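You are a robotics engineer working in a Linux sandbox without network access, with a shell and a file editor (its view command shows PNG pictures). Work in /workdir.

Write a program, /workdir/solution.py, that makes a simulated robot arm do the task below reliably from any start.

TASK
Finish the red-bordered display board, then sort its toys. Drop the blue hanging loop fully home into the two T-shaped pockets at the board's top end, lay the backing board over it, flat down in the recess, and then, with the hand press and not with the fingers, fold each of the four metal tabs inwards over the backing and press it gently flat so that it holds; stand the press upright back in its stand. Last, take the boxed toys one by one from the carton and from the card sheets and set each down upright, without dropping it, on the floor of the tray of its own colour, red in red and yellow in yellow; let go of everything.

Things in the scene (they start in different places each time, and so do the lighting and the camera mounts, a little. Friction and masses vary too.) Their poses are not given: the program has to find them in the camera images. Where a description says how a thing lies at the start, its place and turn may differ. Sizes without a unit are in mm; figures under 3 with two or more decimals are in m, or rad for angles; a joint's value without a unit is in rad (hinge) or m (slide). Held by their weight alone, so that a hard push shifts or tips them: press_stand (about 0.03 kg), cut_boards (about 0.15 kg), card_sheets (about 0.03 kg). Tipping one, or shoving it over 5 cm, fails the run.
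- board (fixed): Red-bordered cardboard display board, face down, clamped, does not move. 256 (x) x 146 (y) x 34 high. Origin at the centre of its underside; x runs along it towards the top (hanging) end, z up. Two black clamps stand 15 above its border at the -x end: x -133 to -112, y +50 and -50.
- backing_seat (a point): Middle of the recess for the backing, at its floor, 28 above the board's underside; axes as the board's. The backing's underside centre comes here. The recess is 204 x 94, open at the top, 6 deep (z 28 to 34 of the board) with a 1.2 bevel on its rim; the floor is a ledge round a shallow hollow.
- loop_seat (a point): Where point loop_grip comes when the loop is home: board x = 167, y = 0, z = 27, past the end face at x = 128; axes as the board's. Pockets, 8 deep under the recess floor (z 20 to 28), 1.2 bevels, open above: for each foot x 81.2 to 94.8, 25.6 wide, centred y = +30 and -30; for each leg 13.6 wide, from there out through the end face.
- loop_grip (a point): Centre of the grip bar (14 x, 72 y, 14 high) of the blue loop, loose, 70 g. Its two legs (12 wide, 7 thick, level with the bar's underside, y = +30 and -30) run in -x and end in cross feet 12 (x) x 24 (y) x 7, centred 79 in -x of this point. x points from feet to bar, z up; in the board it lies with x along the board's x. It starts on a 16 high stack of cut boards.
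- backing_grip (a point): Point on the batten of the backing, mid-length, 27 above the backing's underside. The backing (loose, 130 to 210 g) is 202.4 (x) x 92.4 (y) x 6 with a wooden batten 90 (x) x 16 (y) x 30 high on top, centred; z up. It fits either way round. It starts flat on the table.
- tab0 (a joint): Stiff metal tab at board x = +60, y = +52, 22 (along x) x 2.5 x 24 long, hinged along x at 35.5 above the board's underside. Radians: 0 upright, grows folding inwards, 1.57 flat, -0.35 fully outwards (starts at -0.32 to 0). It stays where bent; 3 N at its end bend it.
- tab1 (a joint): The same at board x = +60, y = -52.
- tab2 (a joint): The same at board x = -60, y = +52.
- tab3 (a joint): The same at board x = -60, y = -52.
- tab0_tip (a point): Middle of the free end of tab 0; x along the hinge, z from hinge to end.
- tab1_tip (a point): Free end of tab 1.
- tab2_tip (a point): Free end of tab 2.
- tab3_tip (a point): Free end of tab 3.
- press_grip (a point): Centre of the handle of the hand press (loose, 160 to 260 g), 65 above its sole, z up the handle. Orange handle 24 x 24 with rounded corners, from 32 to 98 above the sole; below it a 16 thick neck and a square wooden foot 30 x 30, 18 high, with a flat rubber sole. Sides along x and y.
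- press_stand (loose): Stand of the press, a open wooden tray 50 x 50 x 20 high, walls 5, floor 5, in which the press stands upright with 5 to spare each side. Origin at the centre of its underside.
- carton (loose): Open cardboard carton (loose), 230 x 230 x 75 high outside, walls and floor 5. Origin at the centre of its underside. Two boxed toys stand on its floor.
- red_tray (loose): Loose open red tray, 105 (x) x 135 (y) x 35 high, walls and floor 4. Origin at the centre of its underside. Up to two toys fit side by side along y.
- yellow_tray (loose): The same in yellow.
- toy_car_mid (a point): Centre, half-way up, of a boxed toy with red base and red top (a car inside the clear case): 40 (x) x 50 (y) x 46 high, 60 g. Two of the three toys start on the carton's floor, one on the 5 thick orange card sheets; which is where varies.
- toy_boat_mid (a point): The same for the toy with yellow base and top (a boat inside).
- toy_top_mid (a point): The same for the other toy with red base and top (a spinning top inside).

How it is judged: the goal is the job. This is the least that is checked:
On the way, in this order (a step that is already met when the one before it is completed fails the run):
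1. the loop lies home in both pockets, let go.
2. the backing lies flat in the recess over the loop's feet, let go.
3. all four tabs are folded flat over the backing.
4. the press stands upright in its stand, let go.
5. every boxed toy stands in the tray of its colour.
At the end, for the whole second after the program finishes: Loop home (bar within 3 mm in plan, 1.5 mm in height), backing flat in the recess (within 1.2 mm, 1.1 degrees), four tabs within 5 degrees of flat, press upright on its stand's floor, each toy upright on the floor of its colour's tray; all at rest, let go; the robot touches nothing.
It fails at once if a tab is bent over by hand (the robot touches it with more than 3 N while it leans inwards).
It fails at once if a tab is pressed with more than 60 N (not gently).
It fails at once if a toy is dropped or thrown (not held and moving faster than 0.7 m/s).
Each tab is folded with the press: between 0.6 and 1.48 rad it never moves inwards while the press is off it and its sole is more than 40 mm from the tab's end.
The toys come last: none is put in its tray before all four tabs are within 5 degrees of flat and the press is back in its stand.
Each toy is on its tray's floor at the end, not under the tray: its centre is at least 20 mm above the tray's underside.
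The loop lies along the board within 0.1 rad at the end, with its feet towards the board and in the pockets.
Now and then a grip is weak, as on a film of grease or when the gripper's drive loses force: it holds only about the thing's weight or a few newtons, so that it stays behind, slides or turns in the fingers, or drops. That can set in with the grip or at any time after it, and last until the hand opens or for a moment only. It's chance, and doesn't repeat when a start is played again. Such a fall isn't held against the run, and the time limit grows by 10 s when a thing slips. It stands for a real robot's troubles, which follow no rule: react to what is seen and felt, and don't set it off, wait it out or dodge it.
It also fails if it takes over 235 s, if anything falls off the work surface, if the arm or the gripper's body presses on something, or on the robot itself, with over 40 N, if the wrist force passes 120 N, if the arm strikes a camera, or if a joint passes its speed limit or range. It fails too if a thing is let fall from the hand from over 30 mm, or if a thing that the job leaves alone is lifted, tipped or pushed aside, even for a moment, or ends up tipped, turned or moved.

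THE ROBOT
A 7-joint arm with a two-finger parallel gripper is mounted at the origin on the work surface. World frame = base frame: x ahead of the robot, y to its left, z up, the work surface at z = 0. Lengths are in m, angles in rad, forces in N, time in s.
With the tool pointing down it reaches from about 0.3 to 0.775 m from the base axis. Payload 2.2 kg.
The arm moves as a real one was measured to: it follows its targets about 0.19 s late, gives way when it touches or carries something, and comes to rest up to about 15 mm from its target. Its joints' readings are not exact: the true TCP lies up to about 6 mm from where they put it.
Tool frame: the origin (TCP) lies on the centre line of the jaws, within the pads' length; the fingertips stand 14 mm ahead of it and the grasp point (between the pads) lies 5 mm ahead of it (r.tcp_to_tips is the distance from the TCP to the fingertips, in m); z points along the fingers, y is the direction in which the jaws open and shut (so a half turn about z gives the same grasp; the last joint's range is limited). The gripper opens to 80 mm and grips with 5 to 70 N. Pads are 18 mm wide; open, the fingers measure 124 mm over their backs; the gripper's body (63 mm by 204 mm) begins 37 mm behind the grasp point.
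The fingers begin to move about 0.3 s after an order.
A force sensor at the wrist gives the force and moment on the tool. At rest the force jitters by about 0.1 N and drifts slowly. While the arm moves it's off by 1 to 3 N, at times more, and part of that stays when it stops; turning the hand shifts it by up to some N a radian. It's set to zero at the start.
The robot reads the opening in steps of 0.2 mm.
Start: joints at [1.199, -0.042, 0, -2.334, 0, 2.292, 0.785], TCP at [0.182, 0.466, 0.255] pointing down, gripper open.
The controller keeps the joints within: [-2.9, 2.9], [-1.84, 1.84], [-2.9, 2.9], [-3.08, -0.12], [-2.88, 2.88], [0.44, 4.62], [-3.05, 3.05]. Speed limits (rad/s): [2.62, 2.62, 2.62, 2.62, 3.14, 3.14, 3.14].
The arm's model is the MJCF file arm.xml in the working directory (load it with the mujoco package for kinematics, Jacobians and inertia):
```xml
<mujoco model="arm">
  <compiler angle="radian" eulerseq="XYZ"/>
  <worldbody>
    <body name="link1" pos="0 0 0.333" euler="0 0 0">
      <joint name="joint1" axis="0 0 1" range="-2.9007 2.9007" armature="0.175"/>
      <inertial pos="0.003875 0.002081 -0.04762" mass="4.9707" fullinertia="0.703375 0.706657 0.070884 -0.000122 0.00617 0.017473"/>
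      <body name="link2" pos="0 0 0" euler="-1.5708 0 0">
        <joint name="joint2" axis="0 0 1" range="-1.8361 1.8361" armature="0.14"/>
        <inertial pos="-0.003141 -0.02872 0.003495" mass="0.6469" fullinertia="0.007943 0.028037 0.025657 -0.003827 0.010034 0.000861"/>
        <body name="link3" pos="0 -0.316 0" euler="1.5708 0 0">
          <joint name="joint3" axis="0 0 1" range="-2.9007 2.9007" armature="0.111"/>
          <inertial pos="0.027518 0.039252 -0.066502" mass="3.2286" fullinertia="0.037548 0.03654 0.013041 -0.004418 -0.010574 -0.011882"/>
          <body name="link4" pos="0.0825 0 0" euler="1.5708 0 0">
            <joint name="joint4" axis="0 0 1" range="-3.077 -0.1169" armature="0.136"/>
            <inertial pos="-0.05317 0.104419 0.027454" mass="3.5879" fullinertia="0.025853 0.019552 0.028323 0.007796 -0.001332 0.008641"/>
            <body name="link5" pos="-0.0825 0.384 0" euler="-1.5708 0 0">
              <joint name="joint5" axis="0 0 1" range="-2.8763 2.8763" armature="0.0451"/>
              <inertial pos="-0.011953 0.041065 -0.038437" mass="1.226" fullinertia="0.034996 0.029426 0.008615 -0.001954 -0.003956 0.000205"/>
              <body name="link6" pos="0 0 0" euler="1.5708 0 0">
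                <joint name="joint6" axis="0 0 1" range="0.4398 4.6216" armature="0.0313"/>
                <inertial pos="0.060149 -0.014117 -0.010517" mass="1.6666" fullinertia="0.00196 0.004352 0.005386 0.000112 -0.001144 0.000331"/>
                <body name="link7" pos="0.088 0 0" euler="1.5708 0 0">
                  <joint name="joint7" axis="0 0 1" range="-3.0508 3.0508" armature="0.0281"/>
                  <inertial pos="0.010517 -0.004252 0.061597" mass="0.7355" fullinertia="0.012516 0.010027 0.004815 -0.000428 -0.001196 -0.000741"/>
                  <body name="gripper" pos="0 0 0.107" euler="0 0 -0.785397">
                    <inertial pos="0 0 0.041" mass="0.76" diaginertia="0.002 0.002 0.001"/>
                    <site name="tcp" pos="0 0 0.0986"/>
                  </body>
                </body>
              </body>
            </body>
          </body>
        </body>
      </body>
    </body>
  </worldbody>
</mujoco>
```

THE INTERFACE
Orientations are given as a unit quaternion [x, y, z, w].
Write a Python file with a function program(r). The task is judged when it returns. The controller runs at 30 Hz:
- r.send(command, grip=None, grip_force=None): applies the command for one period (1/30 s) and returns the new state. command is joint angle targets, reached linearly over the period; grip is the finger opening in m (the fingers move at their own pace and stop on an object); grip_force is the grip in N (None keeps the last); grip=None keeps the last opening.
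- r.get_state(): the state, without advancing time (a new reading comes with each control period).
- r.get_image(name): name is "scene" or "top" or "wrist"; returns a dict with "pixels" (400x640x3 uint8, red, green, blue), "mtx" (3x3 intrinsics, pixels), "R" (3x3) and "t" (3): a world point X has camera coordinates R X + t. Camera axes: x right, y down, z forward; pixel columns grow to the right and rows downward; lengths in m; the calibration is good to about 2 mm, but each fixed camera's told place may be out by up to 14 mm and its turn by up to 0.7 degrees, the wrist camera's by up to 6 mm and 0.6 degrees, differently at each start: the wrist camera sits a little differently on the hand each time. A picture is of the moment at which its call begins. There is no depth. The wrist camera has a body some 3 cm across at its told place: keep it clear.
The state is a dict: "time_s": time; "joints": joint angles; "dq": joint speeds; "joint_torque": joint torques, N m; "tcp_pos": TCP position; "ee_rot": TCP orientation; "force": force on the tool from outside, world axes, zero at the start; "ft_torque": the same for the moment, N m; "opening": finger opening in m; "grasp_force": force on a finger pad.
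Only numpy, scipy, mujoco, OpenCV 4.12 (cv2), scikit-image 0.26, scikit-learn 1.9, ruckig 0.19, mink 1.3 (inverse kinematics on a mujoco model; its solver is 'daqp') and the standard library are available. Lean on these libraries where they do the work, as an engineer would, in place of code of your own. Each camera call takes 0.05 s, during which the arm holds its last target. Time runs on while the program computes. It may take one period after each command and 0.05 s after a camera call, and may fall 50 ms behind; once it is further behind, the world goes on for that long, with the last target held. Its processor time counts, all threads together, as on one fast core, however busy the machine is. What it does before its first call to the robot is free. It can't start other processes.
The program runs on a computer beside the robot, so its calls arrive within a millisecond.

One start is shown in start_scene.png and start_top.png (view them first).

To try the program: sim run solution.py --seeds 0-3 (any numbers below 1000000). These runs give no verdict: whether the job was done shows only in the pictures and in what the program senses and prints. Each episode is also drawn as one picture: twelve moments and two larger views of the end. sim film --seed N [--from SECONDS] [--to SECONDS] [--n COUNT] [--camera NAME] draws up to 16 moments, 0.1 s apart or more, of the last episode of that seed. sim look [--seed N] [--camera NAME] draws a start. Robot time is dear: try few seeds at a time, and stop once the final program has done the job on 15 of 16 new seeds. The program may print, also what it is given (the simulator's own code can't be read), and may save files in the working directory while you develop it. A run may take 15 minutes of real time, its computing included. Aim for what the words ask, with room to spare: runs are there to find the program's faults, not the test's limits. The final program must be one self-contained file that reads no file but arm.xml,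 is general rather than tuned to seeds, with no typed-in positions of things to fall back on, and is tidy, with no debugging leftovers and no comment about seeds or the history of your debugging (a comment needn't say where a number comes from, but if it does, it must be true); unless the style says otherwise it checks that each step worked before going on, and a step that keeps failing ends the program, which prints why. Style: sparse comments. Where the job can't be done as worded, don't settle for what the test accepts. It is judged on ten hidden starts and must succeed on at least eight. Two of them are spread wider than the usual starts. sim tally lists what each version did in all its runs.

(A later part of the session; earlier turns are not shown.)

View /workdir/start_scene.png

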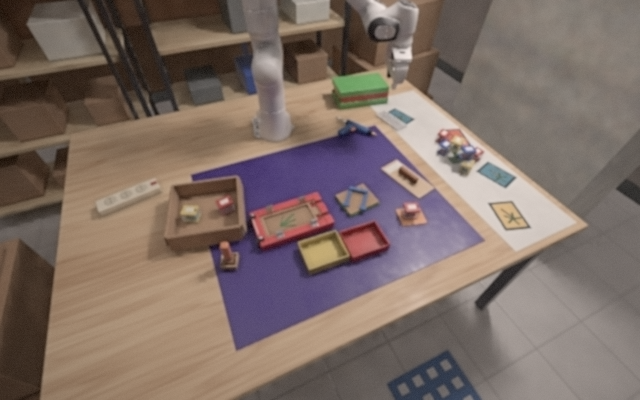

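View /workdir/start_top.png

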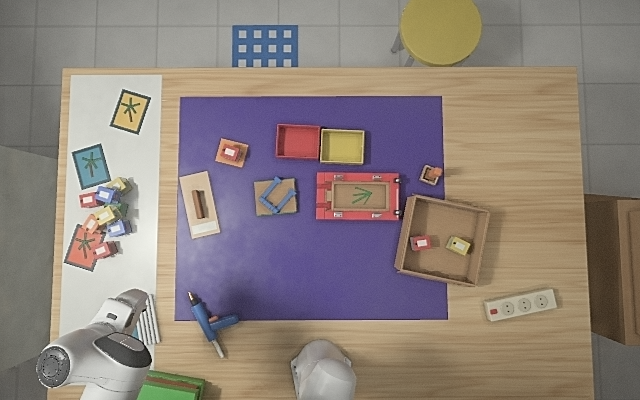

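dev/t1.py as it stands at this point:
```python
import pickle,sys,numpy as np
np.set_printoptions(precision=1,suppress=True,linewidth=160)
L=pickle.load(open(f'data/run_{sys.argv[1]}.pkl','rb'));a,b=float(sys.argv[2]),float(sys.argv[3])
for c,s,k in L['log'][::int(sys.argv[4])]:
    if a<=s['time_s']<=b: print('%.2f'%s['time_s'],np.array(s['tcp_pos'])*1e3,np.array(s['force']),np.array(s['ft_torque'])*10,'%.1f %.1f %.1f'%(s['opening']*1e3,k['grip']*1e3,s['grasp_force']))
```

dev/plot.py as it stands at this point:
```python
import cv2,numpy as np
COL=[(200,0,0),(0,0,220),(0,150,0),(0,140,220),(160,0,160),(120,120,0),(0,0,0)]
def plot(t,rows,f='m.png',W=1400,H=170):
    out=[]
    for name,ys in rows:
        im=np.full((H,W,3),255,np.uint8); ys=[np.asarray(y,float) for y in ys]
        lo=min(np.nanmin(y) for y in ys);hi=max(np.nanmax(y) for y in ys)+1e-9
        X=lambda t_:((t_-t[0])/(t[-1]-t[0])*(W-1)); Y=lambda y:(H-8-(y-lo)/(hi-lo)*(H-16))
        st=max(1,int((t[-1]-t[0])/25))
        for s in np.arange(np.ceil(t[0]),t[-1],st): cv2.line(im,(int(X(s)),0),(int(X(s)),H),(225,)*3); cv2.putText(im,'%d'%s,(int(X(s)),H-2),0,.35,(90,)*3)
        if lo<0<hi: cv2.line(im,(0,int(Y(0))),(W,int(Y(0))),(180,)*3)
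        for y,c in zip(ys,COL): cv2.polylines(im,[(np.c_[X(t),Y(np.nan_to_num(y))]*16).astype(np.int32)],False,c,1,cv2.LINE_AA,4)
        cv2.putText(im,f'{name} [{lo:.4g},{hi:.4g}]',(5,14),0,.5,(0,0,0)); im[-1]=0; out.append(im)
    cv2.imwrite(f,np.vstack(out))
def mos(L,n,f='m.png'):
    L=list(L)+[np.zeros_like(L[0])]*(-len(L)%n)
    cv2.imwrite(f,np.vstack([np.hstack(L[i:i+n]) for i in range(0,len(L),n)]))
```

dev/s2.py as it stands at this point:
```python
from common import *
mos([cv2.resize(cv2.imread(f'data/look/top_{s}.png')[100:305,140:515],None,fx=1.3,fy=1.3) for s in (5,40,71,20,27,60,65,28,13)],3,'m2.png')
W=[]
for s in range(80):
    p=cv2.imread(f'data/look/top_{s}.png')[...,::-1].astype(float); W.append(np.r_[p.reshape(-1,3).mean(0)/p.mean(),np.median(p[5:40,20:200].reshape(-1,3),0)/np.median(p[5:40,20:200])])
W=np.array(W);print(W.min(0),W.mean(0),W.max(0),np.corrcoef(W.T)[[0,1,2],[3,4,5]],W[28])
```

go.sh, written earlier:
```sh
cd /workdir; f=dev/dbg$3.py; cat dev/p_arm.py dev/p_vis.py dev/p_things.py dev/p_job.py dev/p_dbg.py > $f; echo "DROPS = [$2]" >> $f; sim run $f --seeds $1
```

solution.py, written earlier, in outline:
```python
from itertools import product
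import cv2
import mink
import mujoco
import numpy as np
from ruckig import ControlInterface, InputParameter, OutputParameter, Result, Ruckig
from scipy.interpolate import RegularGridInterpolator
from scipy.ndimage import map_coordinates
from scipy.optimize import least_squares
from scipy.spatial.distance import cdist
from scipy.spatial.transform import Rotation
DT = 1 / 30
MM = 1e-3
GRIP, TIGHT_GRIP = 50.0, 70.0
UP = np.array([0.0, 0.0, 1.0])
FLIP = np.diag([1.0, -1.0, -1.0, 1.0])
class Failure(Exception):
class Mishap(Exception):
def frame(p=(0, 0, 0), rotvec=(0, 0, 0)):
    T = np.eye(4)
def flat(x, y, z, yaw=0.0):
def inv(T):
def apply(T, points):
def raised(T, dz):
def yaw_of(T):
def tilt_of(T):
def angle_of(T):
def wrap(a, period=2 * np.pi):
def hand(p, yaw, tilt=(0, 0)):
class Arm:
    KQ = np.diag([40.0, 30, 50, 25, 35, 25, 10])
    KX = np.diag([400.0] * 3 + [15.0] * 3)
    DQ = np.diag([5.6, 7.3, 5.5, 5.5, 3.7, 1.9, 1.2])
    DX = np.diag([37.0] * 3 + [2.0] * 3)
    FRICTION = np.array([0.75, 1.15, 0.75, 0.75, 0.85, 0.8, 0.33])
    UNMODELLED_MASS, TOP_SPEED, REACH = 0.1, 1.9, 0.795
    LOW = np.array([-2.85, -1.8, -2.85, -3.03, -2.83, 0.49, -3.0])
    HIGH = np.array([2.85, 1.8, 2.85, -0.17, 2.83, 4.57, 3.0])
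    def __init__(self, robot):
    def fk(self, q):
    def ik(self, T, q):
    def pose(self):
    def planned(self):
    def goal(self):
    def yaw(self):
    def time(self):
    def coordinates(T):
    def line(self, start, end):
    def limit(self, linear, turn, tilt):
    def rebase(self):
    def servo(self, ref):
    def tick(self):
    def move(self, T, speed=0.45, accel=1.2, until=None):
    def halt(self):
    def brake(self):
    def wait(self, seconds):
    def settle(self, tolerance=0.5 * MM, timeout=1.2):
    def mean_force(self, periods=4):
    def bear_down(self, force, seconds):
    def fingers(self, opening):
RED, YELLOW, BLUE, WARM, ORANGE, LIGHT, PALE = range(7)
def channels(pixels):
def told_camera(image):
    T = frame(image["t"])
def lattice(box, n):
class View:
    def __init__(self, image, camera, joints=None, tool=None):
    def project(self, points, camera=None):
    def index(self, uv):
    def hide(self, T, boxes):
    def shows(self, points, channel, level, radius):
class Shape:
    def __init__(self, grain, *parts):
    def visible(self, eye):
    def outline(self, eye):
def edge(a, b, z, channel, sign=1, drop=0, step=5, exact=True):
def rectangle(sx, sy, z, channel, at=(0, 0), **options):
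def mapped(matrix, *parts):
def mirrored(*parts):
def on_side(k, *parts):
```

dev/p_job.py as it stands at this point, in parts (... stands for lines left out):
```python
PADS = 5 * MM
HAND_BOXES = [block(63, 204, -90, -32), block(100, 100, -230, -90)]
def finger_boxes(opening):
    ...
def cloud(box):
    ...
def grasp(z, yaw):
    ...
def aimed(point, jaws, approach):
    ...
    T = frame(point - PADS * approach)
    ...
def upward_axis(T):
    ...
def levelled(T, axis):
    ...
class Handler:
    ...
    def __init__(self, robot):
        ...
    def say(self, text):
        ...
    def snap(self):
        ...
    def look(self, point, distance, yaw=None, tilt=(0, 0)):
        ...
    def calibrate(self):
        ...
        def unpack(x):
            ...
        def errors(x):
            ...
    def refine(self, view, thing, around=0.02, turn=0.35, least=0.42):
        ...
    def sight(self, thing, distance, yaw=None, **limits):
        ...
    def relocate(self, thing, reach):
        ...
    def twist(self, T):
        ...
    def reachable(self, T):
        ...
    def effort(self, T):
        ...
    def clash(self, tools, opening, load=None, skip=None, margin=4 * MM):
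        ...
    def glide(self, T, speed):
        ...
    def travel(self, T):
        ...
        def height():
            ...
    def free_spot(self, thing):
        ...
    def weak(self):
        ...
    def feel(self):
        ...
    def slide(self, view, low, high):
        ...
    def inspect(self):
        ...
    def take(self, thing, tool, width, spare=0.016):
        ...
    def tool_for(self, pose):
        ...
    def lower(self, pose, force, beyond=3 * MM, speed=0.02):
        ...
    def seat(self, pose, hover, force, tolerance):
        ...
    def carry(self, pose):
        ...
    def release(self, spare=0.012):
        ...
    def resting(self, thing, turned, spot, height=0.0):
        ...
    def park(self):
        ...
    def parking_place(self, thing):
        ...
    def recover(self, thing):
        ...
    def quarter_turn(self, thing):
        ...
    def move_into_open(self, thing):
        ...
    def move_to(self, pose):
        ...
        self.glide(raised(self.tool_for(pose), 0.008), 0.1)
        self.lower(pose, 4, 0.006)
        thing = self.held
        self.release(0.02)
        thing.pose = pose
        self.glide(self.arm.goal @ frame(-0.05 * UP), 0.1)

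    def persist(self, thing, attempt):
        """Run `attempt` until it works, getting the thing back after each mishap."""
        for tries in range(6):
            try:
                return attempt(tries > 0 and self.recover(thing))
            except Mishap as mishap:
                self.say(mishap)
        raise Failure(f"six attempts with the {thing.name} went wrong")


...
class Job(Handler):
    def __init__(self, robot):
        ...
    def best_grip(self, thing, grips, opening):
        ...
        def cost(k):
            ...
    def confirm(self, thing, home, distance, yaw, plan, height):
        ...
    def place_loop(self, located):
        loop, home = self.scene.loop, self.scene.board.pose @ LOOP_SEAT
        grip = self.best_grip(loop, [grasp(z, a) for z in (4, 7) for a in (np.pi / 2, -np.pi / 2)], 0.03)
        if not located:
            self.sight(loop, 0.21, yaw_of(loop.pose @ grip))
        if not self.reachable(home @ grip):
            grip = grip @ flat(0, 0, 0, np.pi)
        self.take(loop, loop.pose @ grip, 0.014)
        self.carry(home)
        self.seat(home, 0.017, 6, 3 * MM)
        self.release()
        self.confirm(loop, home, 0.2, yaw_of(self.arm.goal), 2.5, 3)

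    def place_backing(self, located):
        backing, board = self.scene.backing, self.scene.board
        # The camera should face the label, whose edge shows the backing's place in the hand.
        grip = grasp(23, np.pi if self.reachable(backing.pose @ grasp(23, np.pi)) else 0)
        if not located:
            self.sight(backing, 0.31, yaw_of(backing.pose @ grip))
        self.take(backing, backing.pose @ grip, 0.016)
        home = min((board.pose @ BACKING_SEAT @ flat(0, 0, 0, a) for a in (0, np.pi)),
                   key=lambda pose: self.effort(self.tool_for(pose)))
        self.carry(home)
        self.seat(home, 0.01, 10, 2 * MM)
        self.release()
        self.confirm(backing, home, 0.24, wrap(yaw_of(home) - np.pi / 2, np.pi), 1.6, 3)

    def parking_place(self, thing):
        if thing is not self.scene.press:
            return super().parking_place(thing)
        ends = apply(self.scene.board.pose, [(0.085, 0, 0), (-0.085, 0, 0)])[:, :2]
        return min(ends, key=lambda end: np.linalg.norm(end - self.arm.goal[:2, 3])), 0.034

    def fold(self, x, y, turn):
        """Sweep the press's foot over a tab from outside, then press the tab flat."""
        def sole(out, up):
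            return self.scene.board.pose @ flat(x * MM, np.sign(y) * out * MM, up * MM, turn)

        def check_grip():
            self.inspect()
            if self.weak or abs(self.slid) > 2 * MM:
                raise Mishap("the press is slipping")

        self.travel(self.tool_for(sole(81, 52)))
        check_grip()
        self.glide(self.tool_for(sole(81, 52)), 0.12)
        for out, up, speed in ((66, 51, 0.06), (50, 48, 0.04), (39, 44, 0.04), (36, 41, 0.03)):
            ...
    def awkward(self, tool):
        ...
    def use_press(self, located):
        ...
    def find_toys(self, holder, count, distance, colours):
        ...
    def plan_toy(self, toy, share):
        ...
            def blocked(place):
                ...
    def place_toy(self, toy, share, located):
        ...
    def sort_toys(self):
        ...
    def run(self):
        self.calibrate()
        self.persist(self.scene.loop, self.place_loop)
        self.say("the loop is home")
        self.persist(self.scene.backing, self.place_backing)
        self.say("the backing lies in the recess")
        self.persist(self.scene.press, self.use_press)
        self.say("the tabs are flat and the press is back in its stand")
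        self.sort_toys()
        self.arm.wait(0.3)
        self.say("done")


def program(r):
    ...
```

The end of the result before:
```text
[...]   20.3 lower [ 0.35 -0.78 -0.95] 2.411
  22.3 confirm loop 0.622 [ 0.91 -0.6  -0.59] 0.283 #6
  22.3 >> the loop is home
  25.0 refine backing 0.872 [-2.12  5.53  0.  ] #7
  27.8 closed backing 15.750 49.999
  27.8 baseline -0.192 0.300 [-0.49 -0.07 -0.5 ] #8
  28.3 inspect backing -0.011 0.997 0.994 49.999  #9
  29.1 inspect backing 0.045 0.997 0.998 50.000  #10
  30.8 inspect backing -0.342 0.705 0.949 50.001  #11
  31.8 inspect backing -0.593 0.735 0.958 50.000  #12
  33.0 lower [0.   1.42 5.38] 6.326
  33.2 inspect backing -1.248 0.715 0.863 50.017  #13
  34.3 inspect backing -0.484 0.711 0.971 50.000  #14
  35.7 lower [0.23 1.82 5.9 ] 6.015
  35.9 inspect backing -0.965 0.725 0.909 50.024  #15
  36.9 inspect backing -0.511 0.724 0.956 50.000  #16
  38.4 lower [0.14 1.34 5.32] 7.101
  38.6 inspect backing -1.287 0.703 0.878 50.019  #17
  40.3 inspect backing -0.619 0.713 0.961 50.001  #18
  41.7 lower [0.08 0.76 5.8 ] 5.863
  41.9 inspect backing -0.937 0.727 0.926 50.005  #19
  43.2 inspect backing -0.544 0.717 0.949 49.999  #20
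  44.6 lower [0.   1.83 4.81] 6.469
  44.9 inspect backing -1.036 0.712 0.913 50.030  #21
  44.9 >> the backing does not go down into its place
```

```bash
cd /workdir; python dev/show.py 7214 6,7,8,12,13,21; cat dev/show.py; python dev/t1.py 7214 31.5 33.3 2
```

View /workdir/m.png

```text
import pickle,sys,cv2,numpy as np
from plot import *
L=pickle.load(open(f'data/run_{sys.argv[1]}.pkl','rb'));out=[]
for k in map(int,sys.argv[2].split(',')):
    txt,i,cam,tool,T,uv=L['dbg'][k];im=cv2.imdecode(L['ims'][i]['pixels'],1)[...,::-1].copy()
    for u in uv:
        if np.abs(u).max()<3000: cv2.circle(im,tuple(int(x) for x in u*16),20,(0,255,0),-1,cv2.LINE_AA,4)
    cv2.putText(im,f'#{k}'+txt[:40],(5,15),0,.5,(0,0,0),2);out.append(im)
mos(out,3)
31.50 [506.7  11.6  69.6] [-0.2  0.6 -2.1] [-0.3  0.2  0.1] 15.8 0.0 50.0
31.57 [506.5  11.6  69.3] [-0.   0.2 -1.7] [-0.4  0.1  0.1] 15.8 0.0 50.0
31.63 [506.5  11.5  69.2] [-0.1 -0.  -1.6] [-0.2  0.3  0. ] 15.8 0.0 50.0
31.70 [506.5  11.5  69.1] [-0.3  0.4 -1.2] [-0.2  0.3  0.2] 15.8 0.0 50.0
31.77 [506.6  11.6  69. ] [ 0.   0.3 -1.2] [-0.3  0.1  0.2] 15.8 0.0 50.0
31.88 [506.7  11.6  69.1] [ 0.   0.2 -1.5] [-0.1  0.1  0. ] 15.8 0.0 50.0
31.95 [506.8  11.6  69.1] [-0.   0.5 -1.6] [-0.2  0.2 -0. ] 15.8 0.0 50.0
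32.02 [506.9  11.5  69.1] [-0.1  0.4 -1.6] [-0.3  0.2  0.1] 15.8 0.0 50.0
32.08 [506.8  11.6  69.1] [ 0.1  0.2 -1.4] [-0.3  0.1  0. ] 15.8 0.0 50.0
32.15 [506.8  11.6  68.7] [-0.3  0.  -1. ] [-0.2  0.1  0.1] 15.8 0.0 50.0
32.22 [507.1  11.6  67.7] [-0.7 -0.2  0.6] [0.9 1.3 0.4] 15.8 0.0 50.0
32.28 [507.5  11.6  67.1] [-0.3  0.  -0.1] [0.3 1.  0.2] 15.8 0.0 50.0
32.35 [507.8  11.6  66.5] [-0.1 -0.3  0.3] [0.5 1.1 0.3] 15.8 0.0 50.0
32.42 [508.   11.6  65.8] [-0.2 -0.3  0.3] [0.5 1.  0.2] 15.8 0.0 50.0
32.48 [508.1  11.6  64.8] [-0.4 -0.2  2. ] [1.4 2.2 0.3] 15.8 0.0 50.0
32.55 [508.2  11.5  64.4] [-2.3 -0.1  5.1] [3.2 7.  0. ] 15.8 0.0 50.0
32.62 [508.2  11.6  64.5] [-2.2  0.   4.1] [3.7 7.  0.1] 15.8 0.0 50.0
32.68 [508.5  11.6  64.9] [-0.5 -0.   1.6] [2.6 2.8 0.4] 15.8 0.0 50.0
32.75 [508.6  11.6  64.9] [-0.  -0.   1.4] [2.1 2.7 0.5] 15.8 0.0 50.0
32.82 [508.6  11.6  64.9] [ 0.  -0.   1.7] [1.6 2.4 0.5] 15.8 0.0 50.0
32.88 [508.4  11.6  64.5] [-0.4 -1.2  5. ] [ 0.5  3.2 -0.6] 15.8 0.0 50.0
32.95 [508.3  11.6  64.4] [-1.1 -0.5  5.4] [ 1.7  4.3 -0.7] 15.8 0.0 50.0
33.02 [508.3  11.6  64.4] [-1.  -0.7  5.2] [ 1.9  4.3 -0.7] 15.8 0.0 50.0
33.08 [508.3  11.6  64.4] [-1.4 -0.6  5.1] [ 2.   4.2 -0.7] 15.8 0.0 50.0
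33.15 [508.3  11.5  64.4] [-1.  -0.8  5.3] [ 1.9  4.2 -0.6] 15.8 0.0 50.0
33.22 [508.4  11.6  64.5] [-1.3 -0.7  4.9] [ 2.   4.5 -0.7] 15.8 0.0 50.0
```

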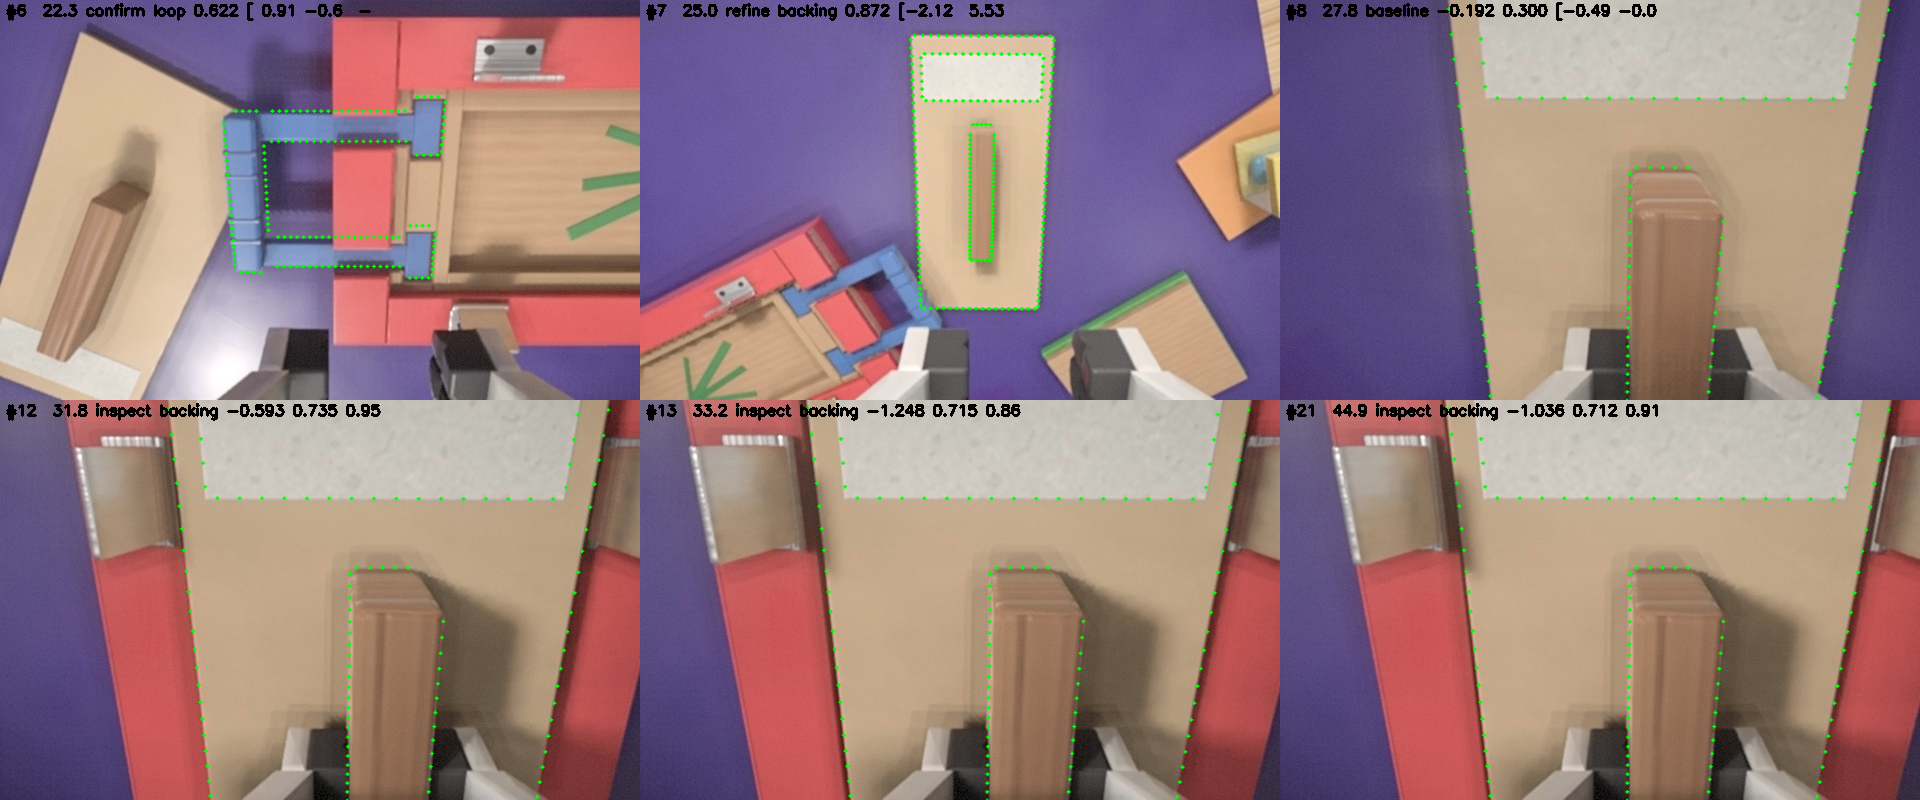

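```bash
cd /workdir; cat > dev/t4.py <<'E'
import sys,pickle;sys.path.insert(0,'.')
from solution import *
from plot import mos
np.set_printoptions(precision=2,suppress=True,linewidth=160)
L=pickle.load(open('data/run_7214.pkl','rb'));b=make_board()
T13=L['dbg'][13][4];T6=L['dbg'][6][4];T12=L['dbg'][12][4]
print(T12[:3,3]*1e3,yaw_of(T12),np.degrees(T12[2,:2]),T13[:3,3]*1e3,yaw_of(T13),np.degrees(T13[2,:2]),T6[:3,3]*1e3,yaw_of(T6))
B=flat(*T12[:2,3],0,yaw_of(T12));B=B if abs(wrap(yaw_of(B)-yaw_of(T6)))<1 else B@flat(0,0,0,np.pi)
out=[]
for k in (4,5,6,11,12,13):
    txt,i,cam,tool,T,uv=L['dbg'][k];m=dict(L['ims'][i]);m['pixels']=im=cv2.imdecode(m['pixels'],1)
    v=View(m,cam);im=im[...,::-1].copy()
    pts=np.vstack([b.shape.points]+[[(x*MM+d*MM,y*MM,.0355) for d in range(-11,12,2)] for x,y in TABS])
    for u in v.project(apply(B,pts)):
        if np.abs(u).max()<3000: cv2.circle(im,tuple(int(x) for x in u*16),20,(0,255,0),-1,cv2.LINE_AA,4)
    out.append(im)
mos(out,3)
E
python dev/t4.py
```

View /workdir/m.png

```text
[502.04  13.    38.  ] -1.4607737739750186 [-0.02 -0.01] [503.9   12.97  33.5 ] -1.4611265825849888 [0.  0.2] [485.02 178.22  26.22] 1.6806402837111918
```

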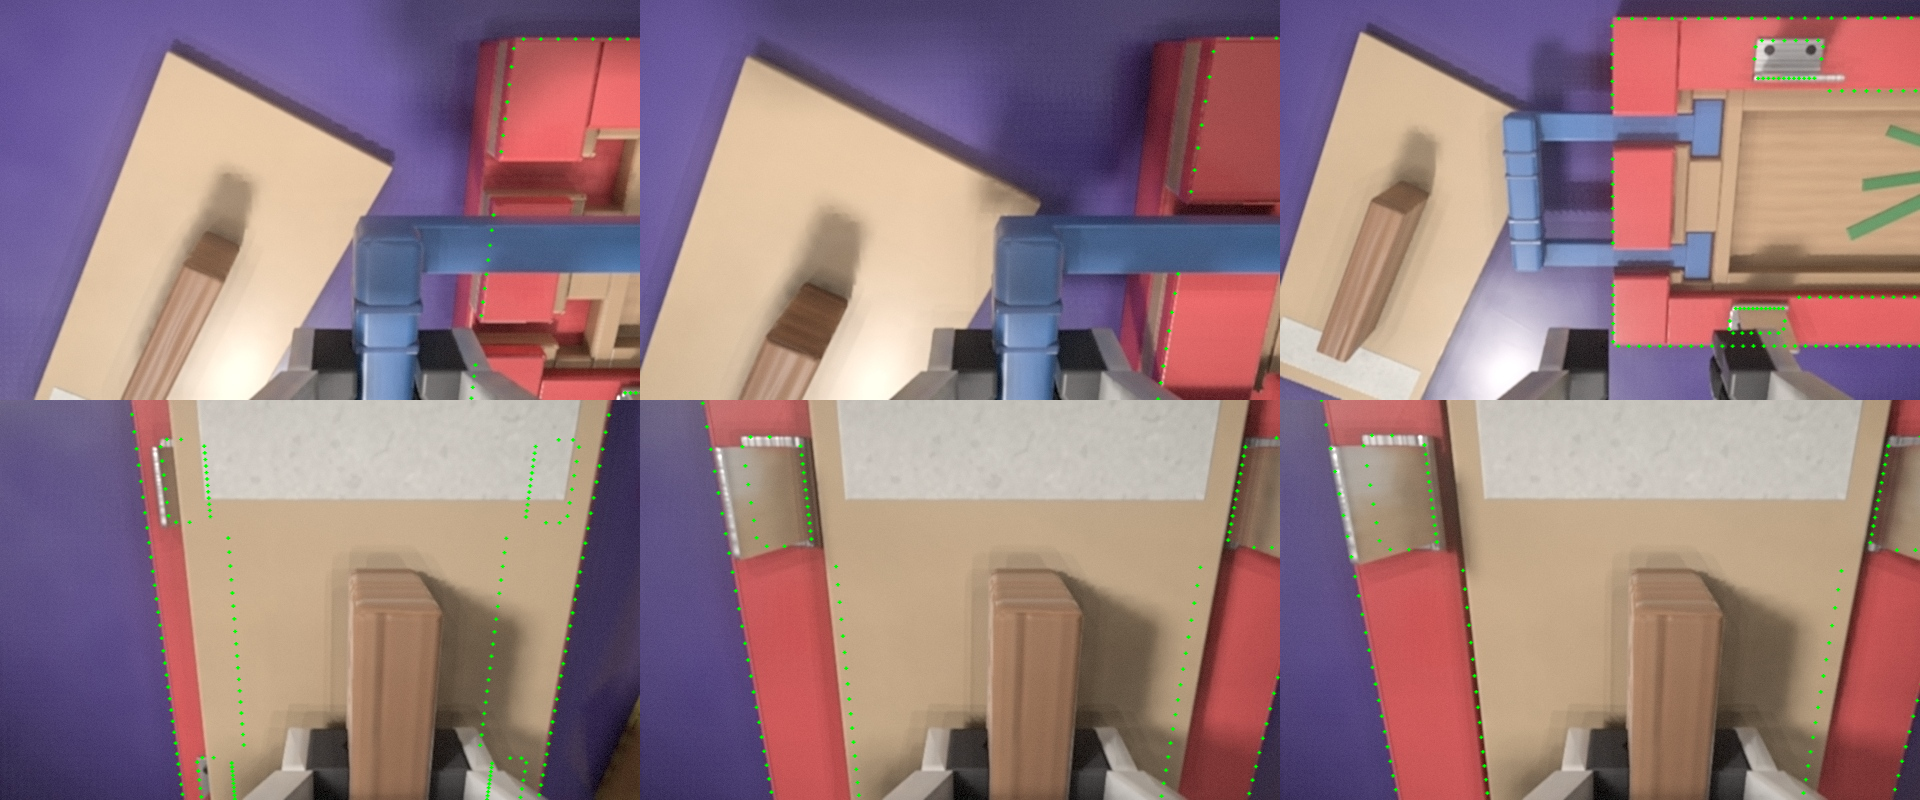

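```bash
cd /workdir; sim film --seed 103 --from 27.8 --to 30.8 --n 8 --camera top; cat dev/s1.py; python dev/t1.py 7214 27.8 29.3 2
```

```text
picture: /workdir/pics/part_2_103.png
from common import *
log,ims=pickle.load(open('data/ex1.pkl','rb')); im=ims[0];out=[];Q=[]
for s in range(int(sys.argv[1]),int(sys.argv[2])):
    i=dict(im,pixels=cv2.imread(f'data/look/top_{s}.png')[...,::-1].copy()); v=View(i,cam_of(i));v.pixels=i['pixels'];t=time.time()
    j=dict(ims[1],pixels=cv2.imread(f'data/look/scene_{s}.png')[...,::-1].copy())
    try:S=Scene(v)
    except Failure as e: print(s,e);continue
    q=[x.score for x in S.things[:-2]];t=time.time()-t
    alt=[detect(v,x,open_spots(x,S.things,{'carton':.1}.get(x.name,.035)))[1] for x in (S.backing,S.loop,S.carton,S.card,S.stand)];Q.append(q+alt+[t])
    if q[6]-alt[3]<.15 or q[4]-alt[0]<.15 or q[5]-alt[2]<.1: print(s,np.array(q),np.array(alt),round(yaw_of(S.board.pose)*57.3))
    o=v.pixels[...,::-1].copy()
    for x in S.things[:-2]:
        for u in v.project(apply(x.pose,x.shape.points)): o[int(u[1]+.5),int(u[0]+.5)]=(0,255,255) if 'yel' in x.name else (0,255,0)
    if q[6]-alt[3]<.15 or q[4]-alt[0]<.15 or q[5]-alt[2]<.1: out.append(o[100:305,140:515])
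print(np.min(Q,0),np.max(Q,0),sep='\n')
mos(out,5)
27.88 [438.9 253.9  30.4] [-0.6  0.7 -0.1] [-0.4  0.1 -0. ] 15.8 0.0 50.0
27.95 [438.9 253.9  30.5] [-0.4  0.5 -0.3] [-0.4 -0.1  0.1] 15.8 0.0 50.0
28.02 [438.9 253.9  30.9] [-0.2  0.5 -2.7] [-0.4 -0.   0.1] 15.8 0.0 50.0
28.08 [438.9 253.8  33. ] [-0.6  0.1 -2.6] [-0.4 -0.   0.2] 15.8 0.0 50.0
28.15 [438.7 253.8  35.9] [-0.1  0.4 -1. ] [-0.5 -0.1  0.1] 15.8 0.0 50.0
28.22 [438.7 253.7  37.7] [-0.7  0.3 -1.3] [-0.6  0.4  0. ] 15.8 0.0 50.0
28.28 [439.  253.9  38. ] [ 0.   0.6 -1.3] [-0.3 -0.3  0.2] 15.8 0.0 50.0
28.40 [439.  253.9  37.7] [-0.2  0.4 -1.5] [-0.3 -0.1  0.1] 15.8 0.0 50.0
28.47 [439.  253.9  37.7] [-0.2  0.4 -1.9] [-0.5  0.   0.1] 15.8 0.0 50.0
28.53 [438.9 253.9  38.8] [ 0.5  0.1 -2.5] [-0.5 -0.   0.1] 15.8 0.0 50.0
28.60 [438.8 253.8  42.7] [ 0.4  0.1 -3.3] [-0.6  0.1  0.1] 15.8 0.0 50.0
28.67 [438.7 253.7  49.6] [ 0.2  1.4 -3.7] [-0.4  0.2 -0. ] 15.8 0.0 50.0
28.73 [438.6 253.6  59.6] [-0.8  1.6 -2.4] [-0.2  0.2  0.2] 15.8 0.0 50.0
28.80 [438.6 253.5  71.5] [-0.6  1.7 -0.4] [-0.2  0.1  0.3] 15.8 0.0 50.0
28.87 [438.7 253.6  83.6] [ 0.1  0.5 -1.4] [0.1 0.2 0.2] 15.8 0.0 50.0
28.93 [438.8 253.7  94. ] [-0.1 -0.9 -0.3] [0.3 0.1 0.2] 15.8 0.0 50.0
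29.00 [438.9 253.7 101.4] [-0.9  0.9 -0.3] [-0.2 -0.   0.1] 15.8 0.0 50.0
29.07 [439.  253.8 105.8] [-0.3  0.6 -1.3] [0.1 0.1 0.4] 15.8 0.0 50.0
29.18 [439.1 253.9 107.7] [-0.4  0.4 -1.2] [-0.1 -0.5  0.1] 15.8 0.0 50.0
29.25 [438.9 253.7 107.5] [-0.7  0.3 -1.3] [-0.3  0.3  0.1] 15.8 0.0 50.0
```

View /workdir/pics/part_2_103.png

```bash
cd /workdir; cat dev/common.py | head -20; cat > dev/s2.py <<'E'
from common import *
log,ims=pickle.load(open('data/ex1.pkl','rb')); im=ims[0];R=[]
for s in range(80):
    i=dict(im,pixels=cv2.imread(f'data/look/top_{s}.png')[...,::-1].copy()); S=Scene(View(i,cam_of(i)))
    home=S.board.pose@LOOP_SEAT
    pts=lambda T,bs:apply(T,np.vstack([cloud(b) for b in bs]))
    bar=pts(home,[block(14,72,-7,7)]);fing=pts(home,[block(60,20,-5,7)])
    both=np.vstack([bar,fing]);bb=pts(S.board.pose,S.board.boxes[:1])
    R.append([S.backing.gap(bar).min(),plan_gap(both,S.backing.pose,S.backing.boxes[1]).min()]+[t.gap(both).min() for t in (*S.trays.values(),S.card,S.stand,S.carton,S.cut_boards)]+[t.gap(bb).min() for t in (S.backing,*S.trays.values(),S.card,S.stand,S.carton)])
print(np.sort(np.array(R)*1e3,0)[:10].round())
E
cd dev; cd ..; python dev/s2.py
```

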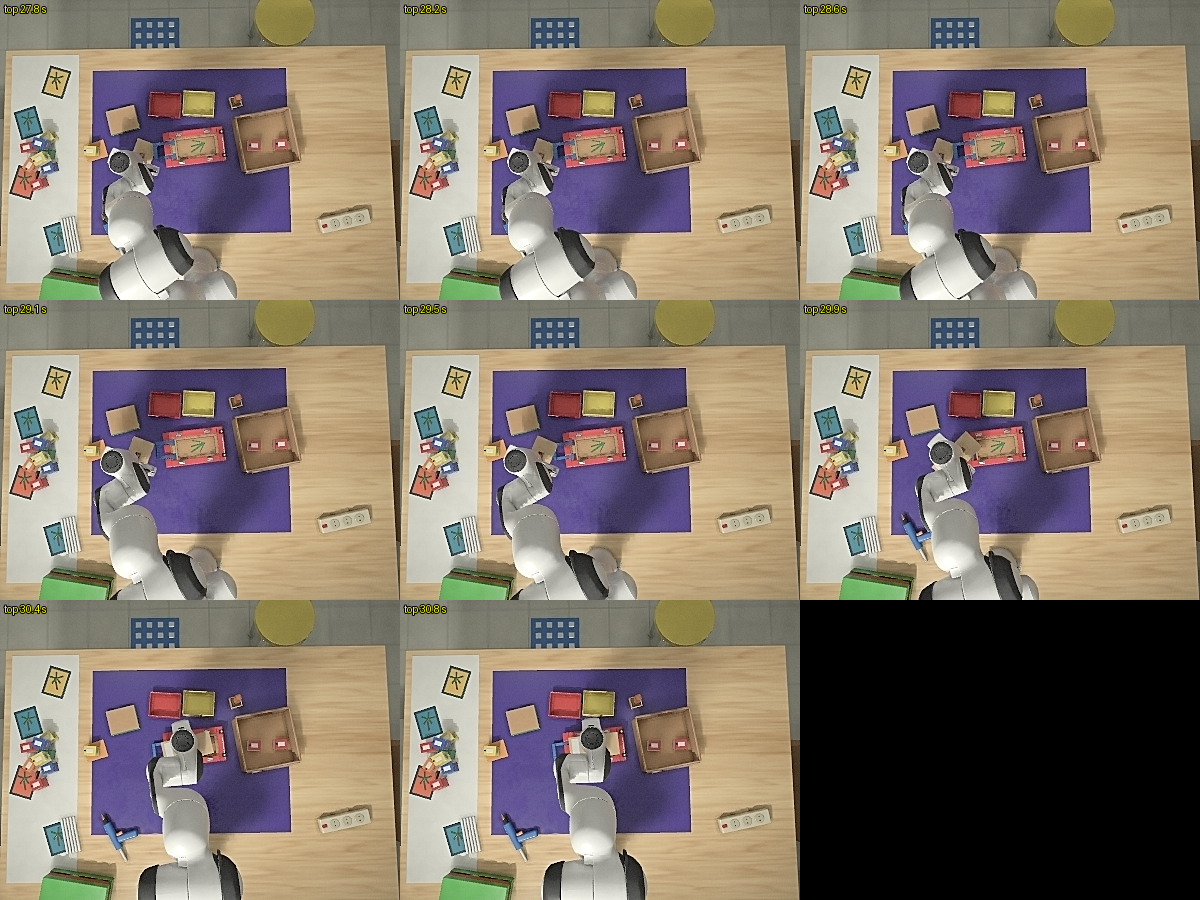

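```text
import pickle,sys,time
exec(open('dev/p_arm.py').read()+open('dev/p_vis.py').read()+open('dev/p_things.py').read()+open('dev/p_job.py').read())
DBG=lambda *a,**k:None
from plot import *
np.set_printoptions(precision=2,suppress=True,linewidth=170)
def cam_of(im):
    C=np.eye(4);C[:3,:3]=im['R'];C[:3,3]=im['t'];return inv(C)
def draw(v,shape,T,sc=1,im=None):
    if im is None: im=cv2.resize(v.pixels[...,::-1],None,fx=sc,fy=sc,interpolation=cv2.INTER_CUBIC)
    eye=apply(inv(T),v.camera[:3,3])
    for u in v.project(apply(T,shape.outline(eye)[shape.visible(eye)])):
        if np.abs(u).max()<3000: cv2.circle(im,tuple(int(x) for x in ((u+.5)*sc-.5)*16),16,(0,255,0),-1,cv2.LINE_AA,4)
    return im
def rect(v,T,z,hx,hy,res=.25):
    X,Y=np.meshgrid(np.arange(-hx,hx+res/2,res),np.arange(hy,-hy-res/2,-res))
    u=v.project(apply(T,np.dstack([X,Y,X*0+z])*MM)).astype('f4')
    im=cv2.remap(v.pixels[...,::-1].copy(),u[...,0],u[...,1],cv2.INTER_CUBIC)
    for x in range(-int(hx/10)*10,hx,10): i=int((x+hx)/res); cv2.line(im,(i,0),(i,8),(0,255,0)); cv2.putText(im,str(x),(i-8,20),0,.33,(0,255,0))
    for y in range(-int(hy/10)*10,hy,10): i=int((hy-y)/res); cv2.line(im,(0,i),(8,i),(0,255,0)); cv2.putText(im,str(y),(10,i+3),0,.33,(0,255,0))
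    return im
[[  0.   8.  55.  44.  22. 260. 292.   0.  25.  24.  11.  86.  46.  27.]
 [  0.  29.  64.  48.  72. 298. 300.   0.  29.  27.  25.  99.  50.  28.]
 [  4.  47.  70.  49.  81. 315. 302.   0.  33.  27.  25. 108.  52.  30.]
 [  6.  50.  74.  66.  93. 316. 303.   0.  34.  28.  25. 140.  54.  36.]
 [  6.  54.  77.  74.  93. 321. 303.   0.  40.  29.  27. 149.  56.  36.]
 [ 10.  55.  81.  74.  98. 321. 304.   0.  43.  31.  29. 150.  65.  36.]
 [ 10.  61.  81.  79. 110. 324. 305.   0.  51.  32.  31. 155.  66.  36.]
 [ 14.  68.  83.  85. 115. 333. 305.   0.  52.  36.  31. 167.  69.  37.]
 [ 16.  68.  86.  92. 118. 334. 305.   0.  54.  36.  33. 181.  70.  38.]
 [ 18.  71.  89.  93. 119. 335. 305.   0.  56.  37.  33. 183.  70.  38.]]
```

```bash
cd /workdir; cat > dev/ed.py <<'E'
def edit(f,*pairs):
    s=open(f).read()
    for a,b in pairs:
        assert s.count(a)==1,(a,s.count(a))
        s=s.replace(a,b)
    open(f,'w').write(s)
E
python - <<'E'
import sys;sys.path.insert(0,'dev')
from ed import edit
edit('dev/p_job.py',
('def persist(self, thing, attempt):','def persist(self, thing, attempt, disturbed=False):'),
('attempt(tries > 0 and self.recover(thing))','attempt((tries > 0 or disturbed) and self.recover(thing))'),
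('''        self.confirm(loop, home, 0.2, yaw_of(self.arm.goal), 2.5, 3)

    def place_backing(self, located):
        backing, board = self.scene.backing, self.scene.board
''','''        self.confirm_loop()

    def confirm_loop(self):
        home = self.scene.board.pose @ LOOP_SEAT
        yaw = yaw_of(min((home @ grasp(0, a) for a in (np.pi / 2, -np.pi / 2)), key=self.effort))
        self.confirm(self.scene.loop, home, 0.2, yaw, 2.5, 3)

    def take_backing(self, located):
        backing = self.scene.backing
'''),
('''        self.take(backing, backing.pose @ grip, 0.016)
''','''        self.take(backing, backing.pose @ grip, 0.016)

    def shift_backing(self, located):
        """Move the backing from under the loop's place, where lifting it later would tip the loop out."""
        backing, seated = self.scene.backing, make_loop()
        seated.pose = self.scene.board.pose @ LOOP_SEAT
        plate = cloud(backing.boxes[0])
        if seated.gap(apply(backing.pose, plate)).min() > 0.016:
            return
        self.say("moving the backing out of the loop's way")
        self.take_backing(located)
        shifts = grid(0.15, 0.15, 0.015)
        shifts = shifts[np.abs(np.linalg.norm(self.source[:2, 3] + shifts, axis=1) - 0.52) < 0.18]
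        points = apply(self.source, plate[::2])[:, :2] + shifts[:, None]
        room = np.min([other.gap(points).min(1) for other in [seated, *self.scene.things] if other is not backing], 0)
        shift = shifts[np.argmax(np.minimum(room, 0.025) - 0.05 * np.linalg.norm(shifts, axis=1))]
        self.move_to(flat(*shift, 0) @ self.source)

    def place_backing(self, located):
        backing, board = self.scene.backing, self.scene.board
        if located and board.gap(backing.centre) > 0:
            try:
                self.confirm_loop()
            except Mishap as mishap:
                self.say(mishap)
                self.persist(self.scene.loop, self.place_loop, disturbed=True)
        self.take_backing(located)
'''),
('''        self.calibrate()
''','''        self.calibrate()
        self.persist(self.scene.backing, self.shift_backing)
'''))
E
bash dev/go.sh 103 "" ; cat $(ls -t data/run_*.txt | head -1) | head -32
f=dev/dbg2.py; cp dev/dbg.py $f; echo "Job.shift_backing = lambda s, l: None; LIMIT=125" >> $f; sim run $f --seeds 103 | grep -v "^ *File"; grep -v inspect $(ls -t data/run_*.txt | head -1)
```

```text
seed 103: ran (122.92 s, 2.59 s of it while the program computed)
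  peaks (forces smoothed over 0.04 s; joint_speed as a share of its limit): {'wrist_N': 14.46, 'joint_speed': 0.6}
  printed:
      9.6 s: moving the backing out of the loop's way
     32.6 s: the loop is home
     45.0 s: the backing lies in the recess
     78.8 s: the tabs are flat and the press is back in its stand
     95.8 s: a red toy stands in its tray
    107.7 s: a red toy stands in its tray
    121.1 s: a yellow toy stands in its tray
    121.5 s: done
    data/run_7214
seed 103 drawn, picture: /workdir/pics/film_41_103.png
1 run
   9.6 cal 5 0.171 [ -0.03   0.85   2.36  -3.12   7.46 -11.33  -5.08  -2.73  -1.95  -0.57   4.38  -1.23  -2.71   0.46   3.16   3.84]
   9.6 >> moving the backing out of the loop's way
  13.5 refine backing 0.886 [-2.14  5.63  0.  ] #0
  16.2 closed backing 15.750 49.999
  16.2 baseline -0.224 0.303 [-0.62 -0.03 -0.55] #1
  16.7 inspect backing 0.011 0.994 0.999 50.000  #2
  17.1 inspect backing 0.038 0.991 0.999 49.999  #3
  17.9 inspect backing 0.021 0.980 1.000 50.000  #4
  19.7 lower [ 0.52  1.02 -0.35] 0.863
  23.0 refine loop 1.000 [-0.99  4.69  0.  ] #5
  25.5 closed loop 13.500 49.999
  25.5 baseline -0.841 0.327 [ 0.3   0.15 -0.47] #6
  26.0 inspect loop 0.068 0.995 0.998 50.000  #7
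  26.7 inspect loop 0.156 0.997 0.998 50.000  #8
  28.0 inspect loop 0.232 0.963 0.998 50.000  #9
  28.7 inspect loop 0.065 0.951 0.998 50.000  #10
  30.6 lower [ 0.42 -0.61 -1.28] 2.854
  32.6 confirm loop 0.769 [ 0.16 -0.32  0.52] 0.435 #11
  32.6 >> the loop is home
  33.7 refine backing 0.871 [1.38 0.57 0.  ] #12
  36.4 closed backing 15.750 49.999
  36.4 baseline -0.203 0.295 [-0.53  0.01 -0.53] #13
  36.9 inspect backing -0.007 1.004 0.996 49.999  #14
  37.7 inspect backing 0.032 1.006 0.993 49.999  #15
  39.5 inspect backing -0.335 0.721 0.957 50.000  #16
  40.4 inspect backing -0.536 0.731 0.981 50.000  #17
  41.9 lower [-0.09  0.7  -0.66] 6.155
  45.0 confirm backing 1.000 [ 0.36 -0.1  -0.71] 0.653 #18
  45.0 >> the backing lies in the recess
  46.4 refine stand 0.662 [0.83 1.74 0.  ] #19
  49.0 closed press 23.500 49.909
  49.0 baseline -1.636 0.402 [0. 0. 0.] #20
seed 103: ran (126.44 s, 2.77 s of it while the program computed)
  peaks (forces smoothed over 0.04 s; joint_speed as a share of its limit): {'wrist_N': 14.41, 'joint_speed': 0.6}
  printed:
    Traceback (most recent call last):
    SystemError: late
     21.5 s: the loop is home
     44.1 s: the backing does not go down into its place
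     56.8 s: the loop is not in its place
     82.5 s: the backing lies in the recess
    116.3 s: the tabs are flat and the press is back in its stand
    data/run_7214
seed 103 drawn, picture: /workdir/pics/film_42_103.png
1 run
   9.4 cal 5 0.176 [ -0.03   0.99   2.66  -3.01   7.65 -11.44  -5.01  -2.73  -1.84  -0.58   4.63  -1.19  -2.65   0.66   3.17   4.19]
  11.7 refine loop 0.987 [-0.67  5.01  0.  ] #0
  14.4 closed loop 13.500 49.999
  14.4 baseline -0.399 0.220 [-0.35 -0.24 -0.3 ] #1
  19.5 lower [ 0.31 -0.64 -1.04] 2.978
  21.5 confirm loop 0.628 [ 0.8  -0.68 -0.77] 0.385 #6
  21.5 >> the loop is home
  24.2 refine backing 0.862 [-2.26  5.56  0.  ] #7
  27.0 closed backing 15.750 49.999
  27.0 baseline -0.178 0.299 [-0.47 -0.05 -0.55] #8
  32.2 lower [-0.03  1.39  5.33] 6.678
  34.9 lower [0.19 1.87 5.86] 6.074
  37.6 lower [0.13 1.35 5.27] 6.647
  40.5 lower [0.14 1.47 5.79] 6.180
  44.0 lower [0.01 1.88 4.81] 6.264
  44.1 >> the backing does not go down into its place
  48.9 lower [-0.5   0.91 -0.55] 1.536
  54.1 fallen [0.82]
  54.1 relocate backing 0.823 [311.56 209.83  -0.42] [ 0.01 -0.    1.  ] #22
  54.1 relocate backing 0.823 [311.56 209.83  -0.42] [ 0.01 -0.    1.  ] #23
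  55.4 confirm loop 0.513 [ 0.02  2.72 -2.61] 3.653 #24
  56.8 confirm loop 0.603 [-0.08  4.27 -2.74] 5.454 #25
  56.8 >> the loop is not in its place
  60.4 fallen [0.76]
  60.4 relocate loop 0.756 [484.34 184.44  13.32] [-0.29 -0.01  0.96] #26
  60.4 relocate loop 0.756 [484.34 184.44  13.32] [-0.29 -0.01  0.96] #27
  63.6 closed loop 13.750 49.985
  63.6 baseline -0.397 0.268 [ 0.51 -0.33 -0.25] #28
  68.6 lower [ 0.19 -0.78 -1.54] 3.575
  70.6 confirm loop 0.769 [ 0.18 -0.41  0.41] 0.519 #33
  74.2 closed backing 15.750 50.000
  74.2 baseline -0.721 0.228 [-0.2   0.46 -0.67] #34
  79.4 lower [ 0.25  0.69 -0.52] 7.051
  82.5 confirm backing 1.000 [ 0.35 -0.19 -0.72] 0.635 #39
  82.5 >> the backing lies in the recess
  83.9 refine stand 0.650 [0.91 1.8  0.  ] #40
  86.5 closed press 23.500 49.905
  86.5 baseline -1.692 0.408 [0. 0. 0.] #41
  93.1 lower [-0.23  0.08 -0.47] 13.753
  98.5 lower [-0.06 -3.88 -0.42] 12.816
 103.9 lower [ 0.33 -3.48 -0.45] 13.481
 109.2 lower [ 0.06  0.02 -0.5 ] 13.776
 114.4 lower [-0.44 -0.53 -0.11] 2.326
 116.3 confirm stand 0.677 [0.17 0.59 1.19] 0.828 #58
 116.3 >> the tabs are flat and the press is back in its stand
 118.4 refine red tray 0.896 [-0.66  4.3   0.  ] #59
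 119.4 refine yellow tray 1.000 [0.19 1.65 0.  ] #60
 121.0 toys [('red toy', np.float64(0.93)), ('yellow toy', 0.0)]
 121.0 toys [('red toy', np.float64(0.88)), ('yellow toy', 0.0)]
 121.0 refine carton 0.710 [0.81 0.57 0.  ] #61
 121.0 plan 0.314 0.040 0.043 [  0. -29.] 0.000
 123.0 refine red toy 1.000 [-0.54  0.2   0.  ] #62
```

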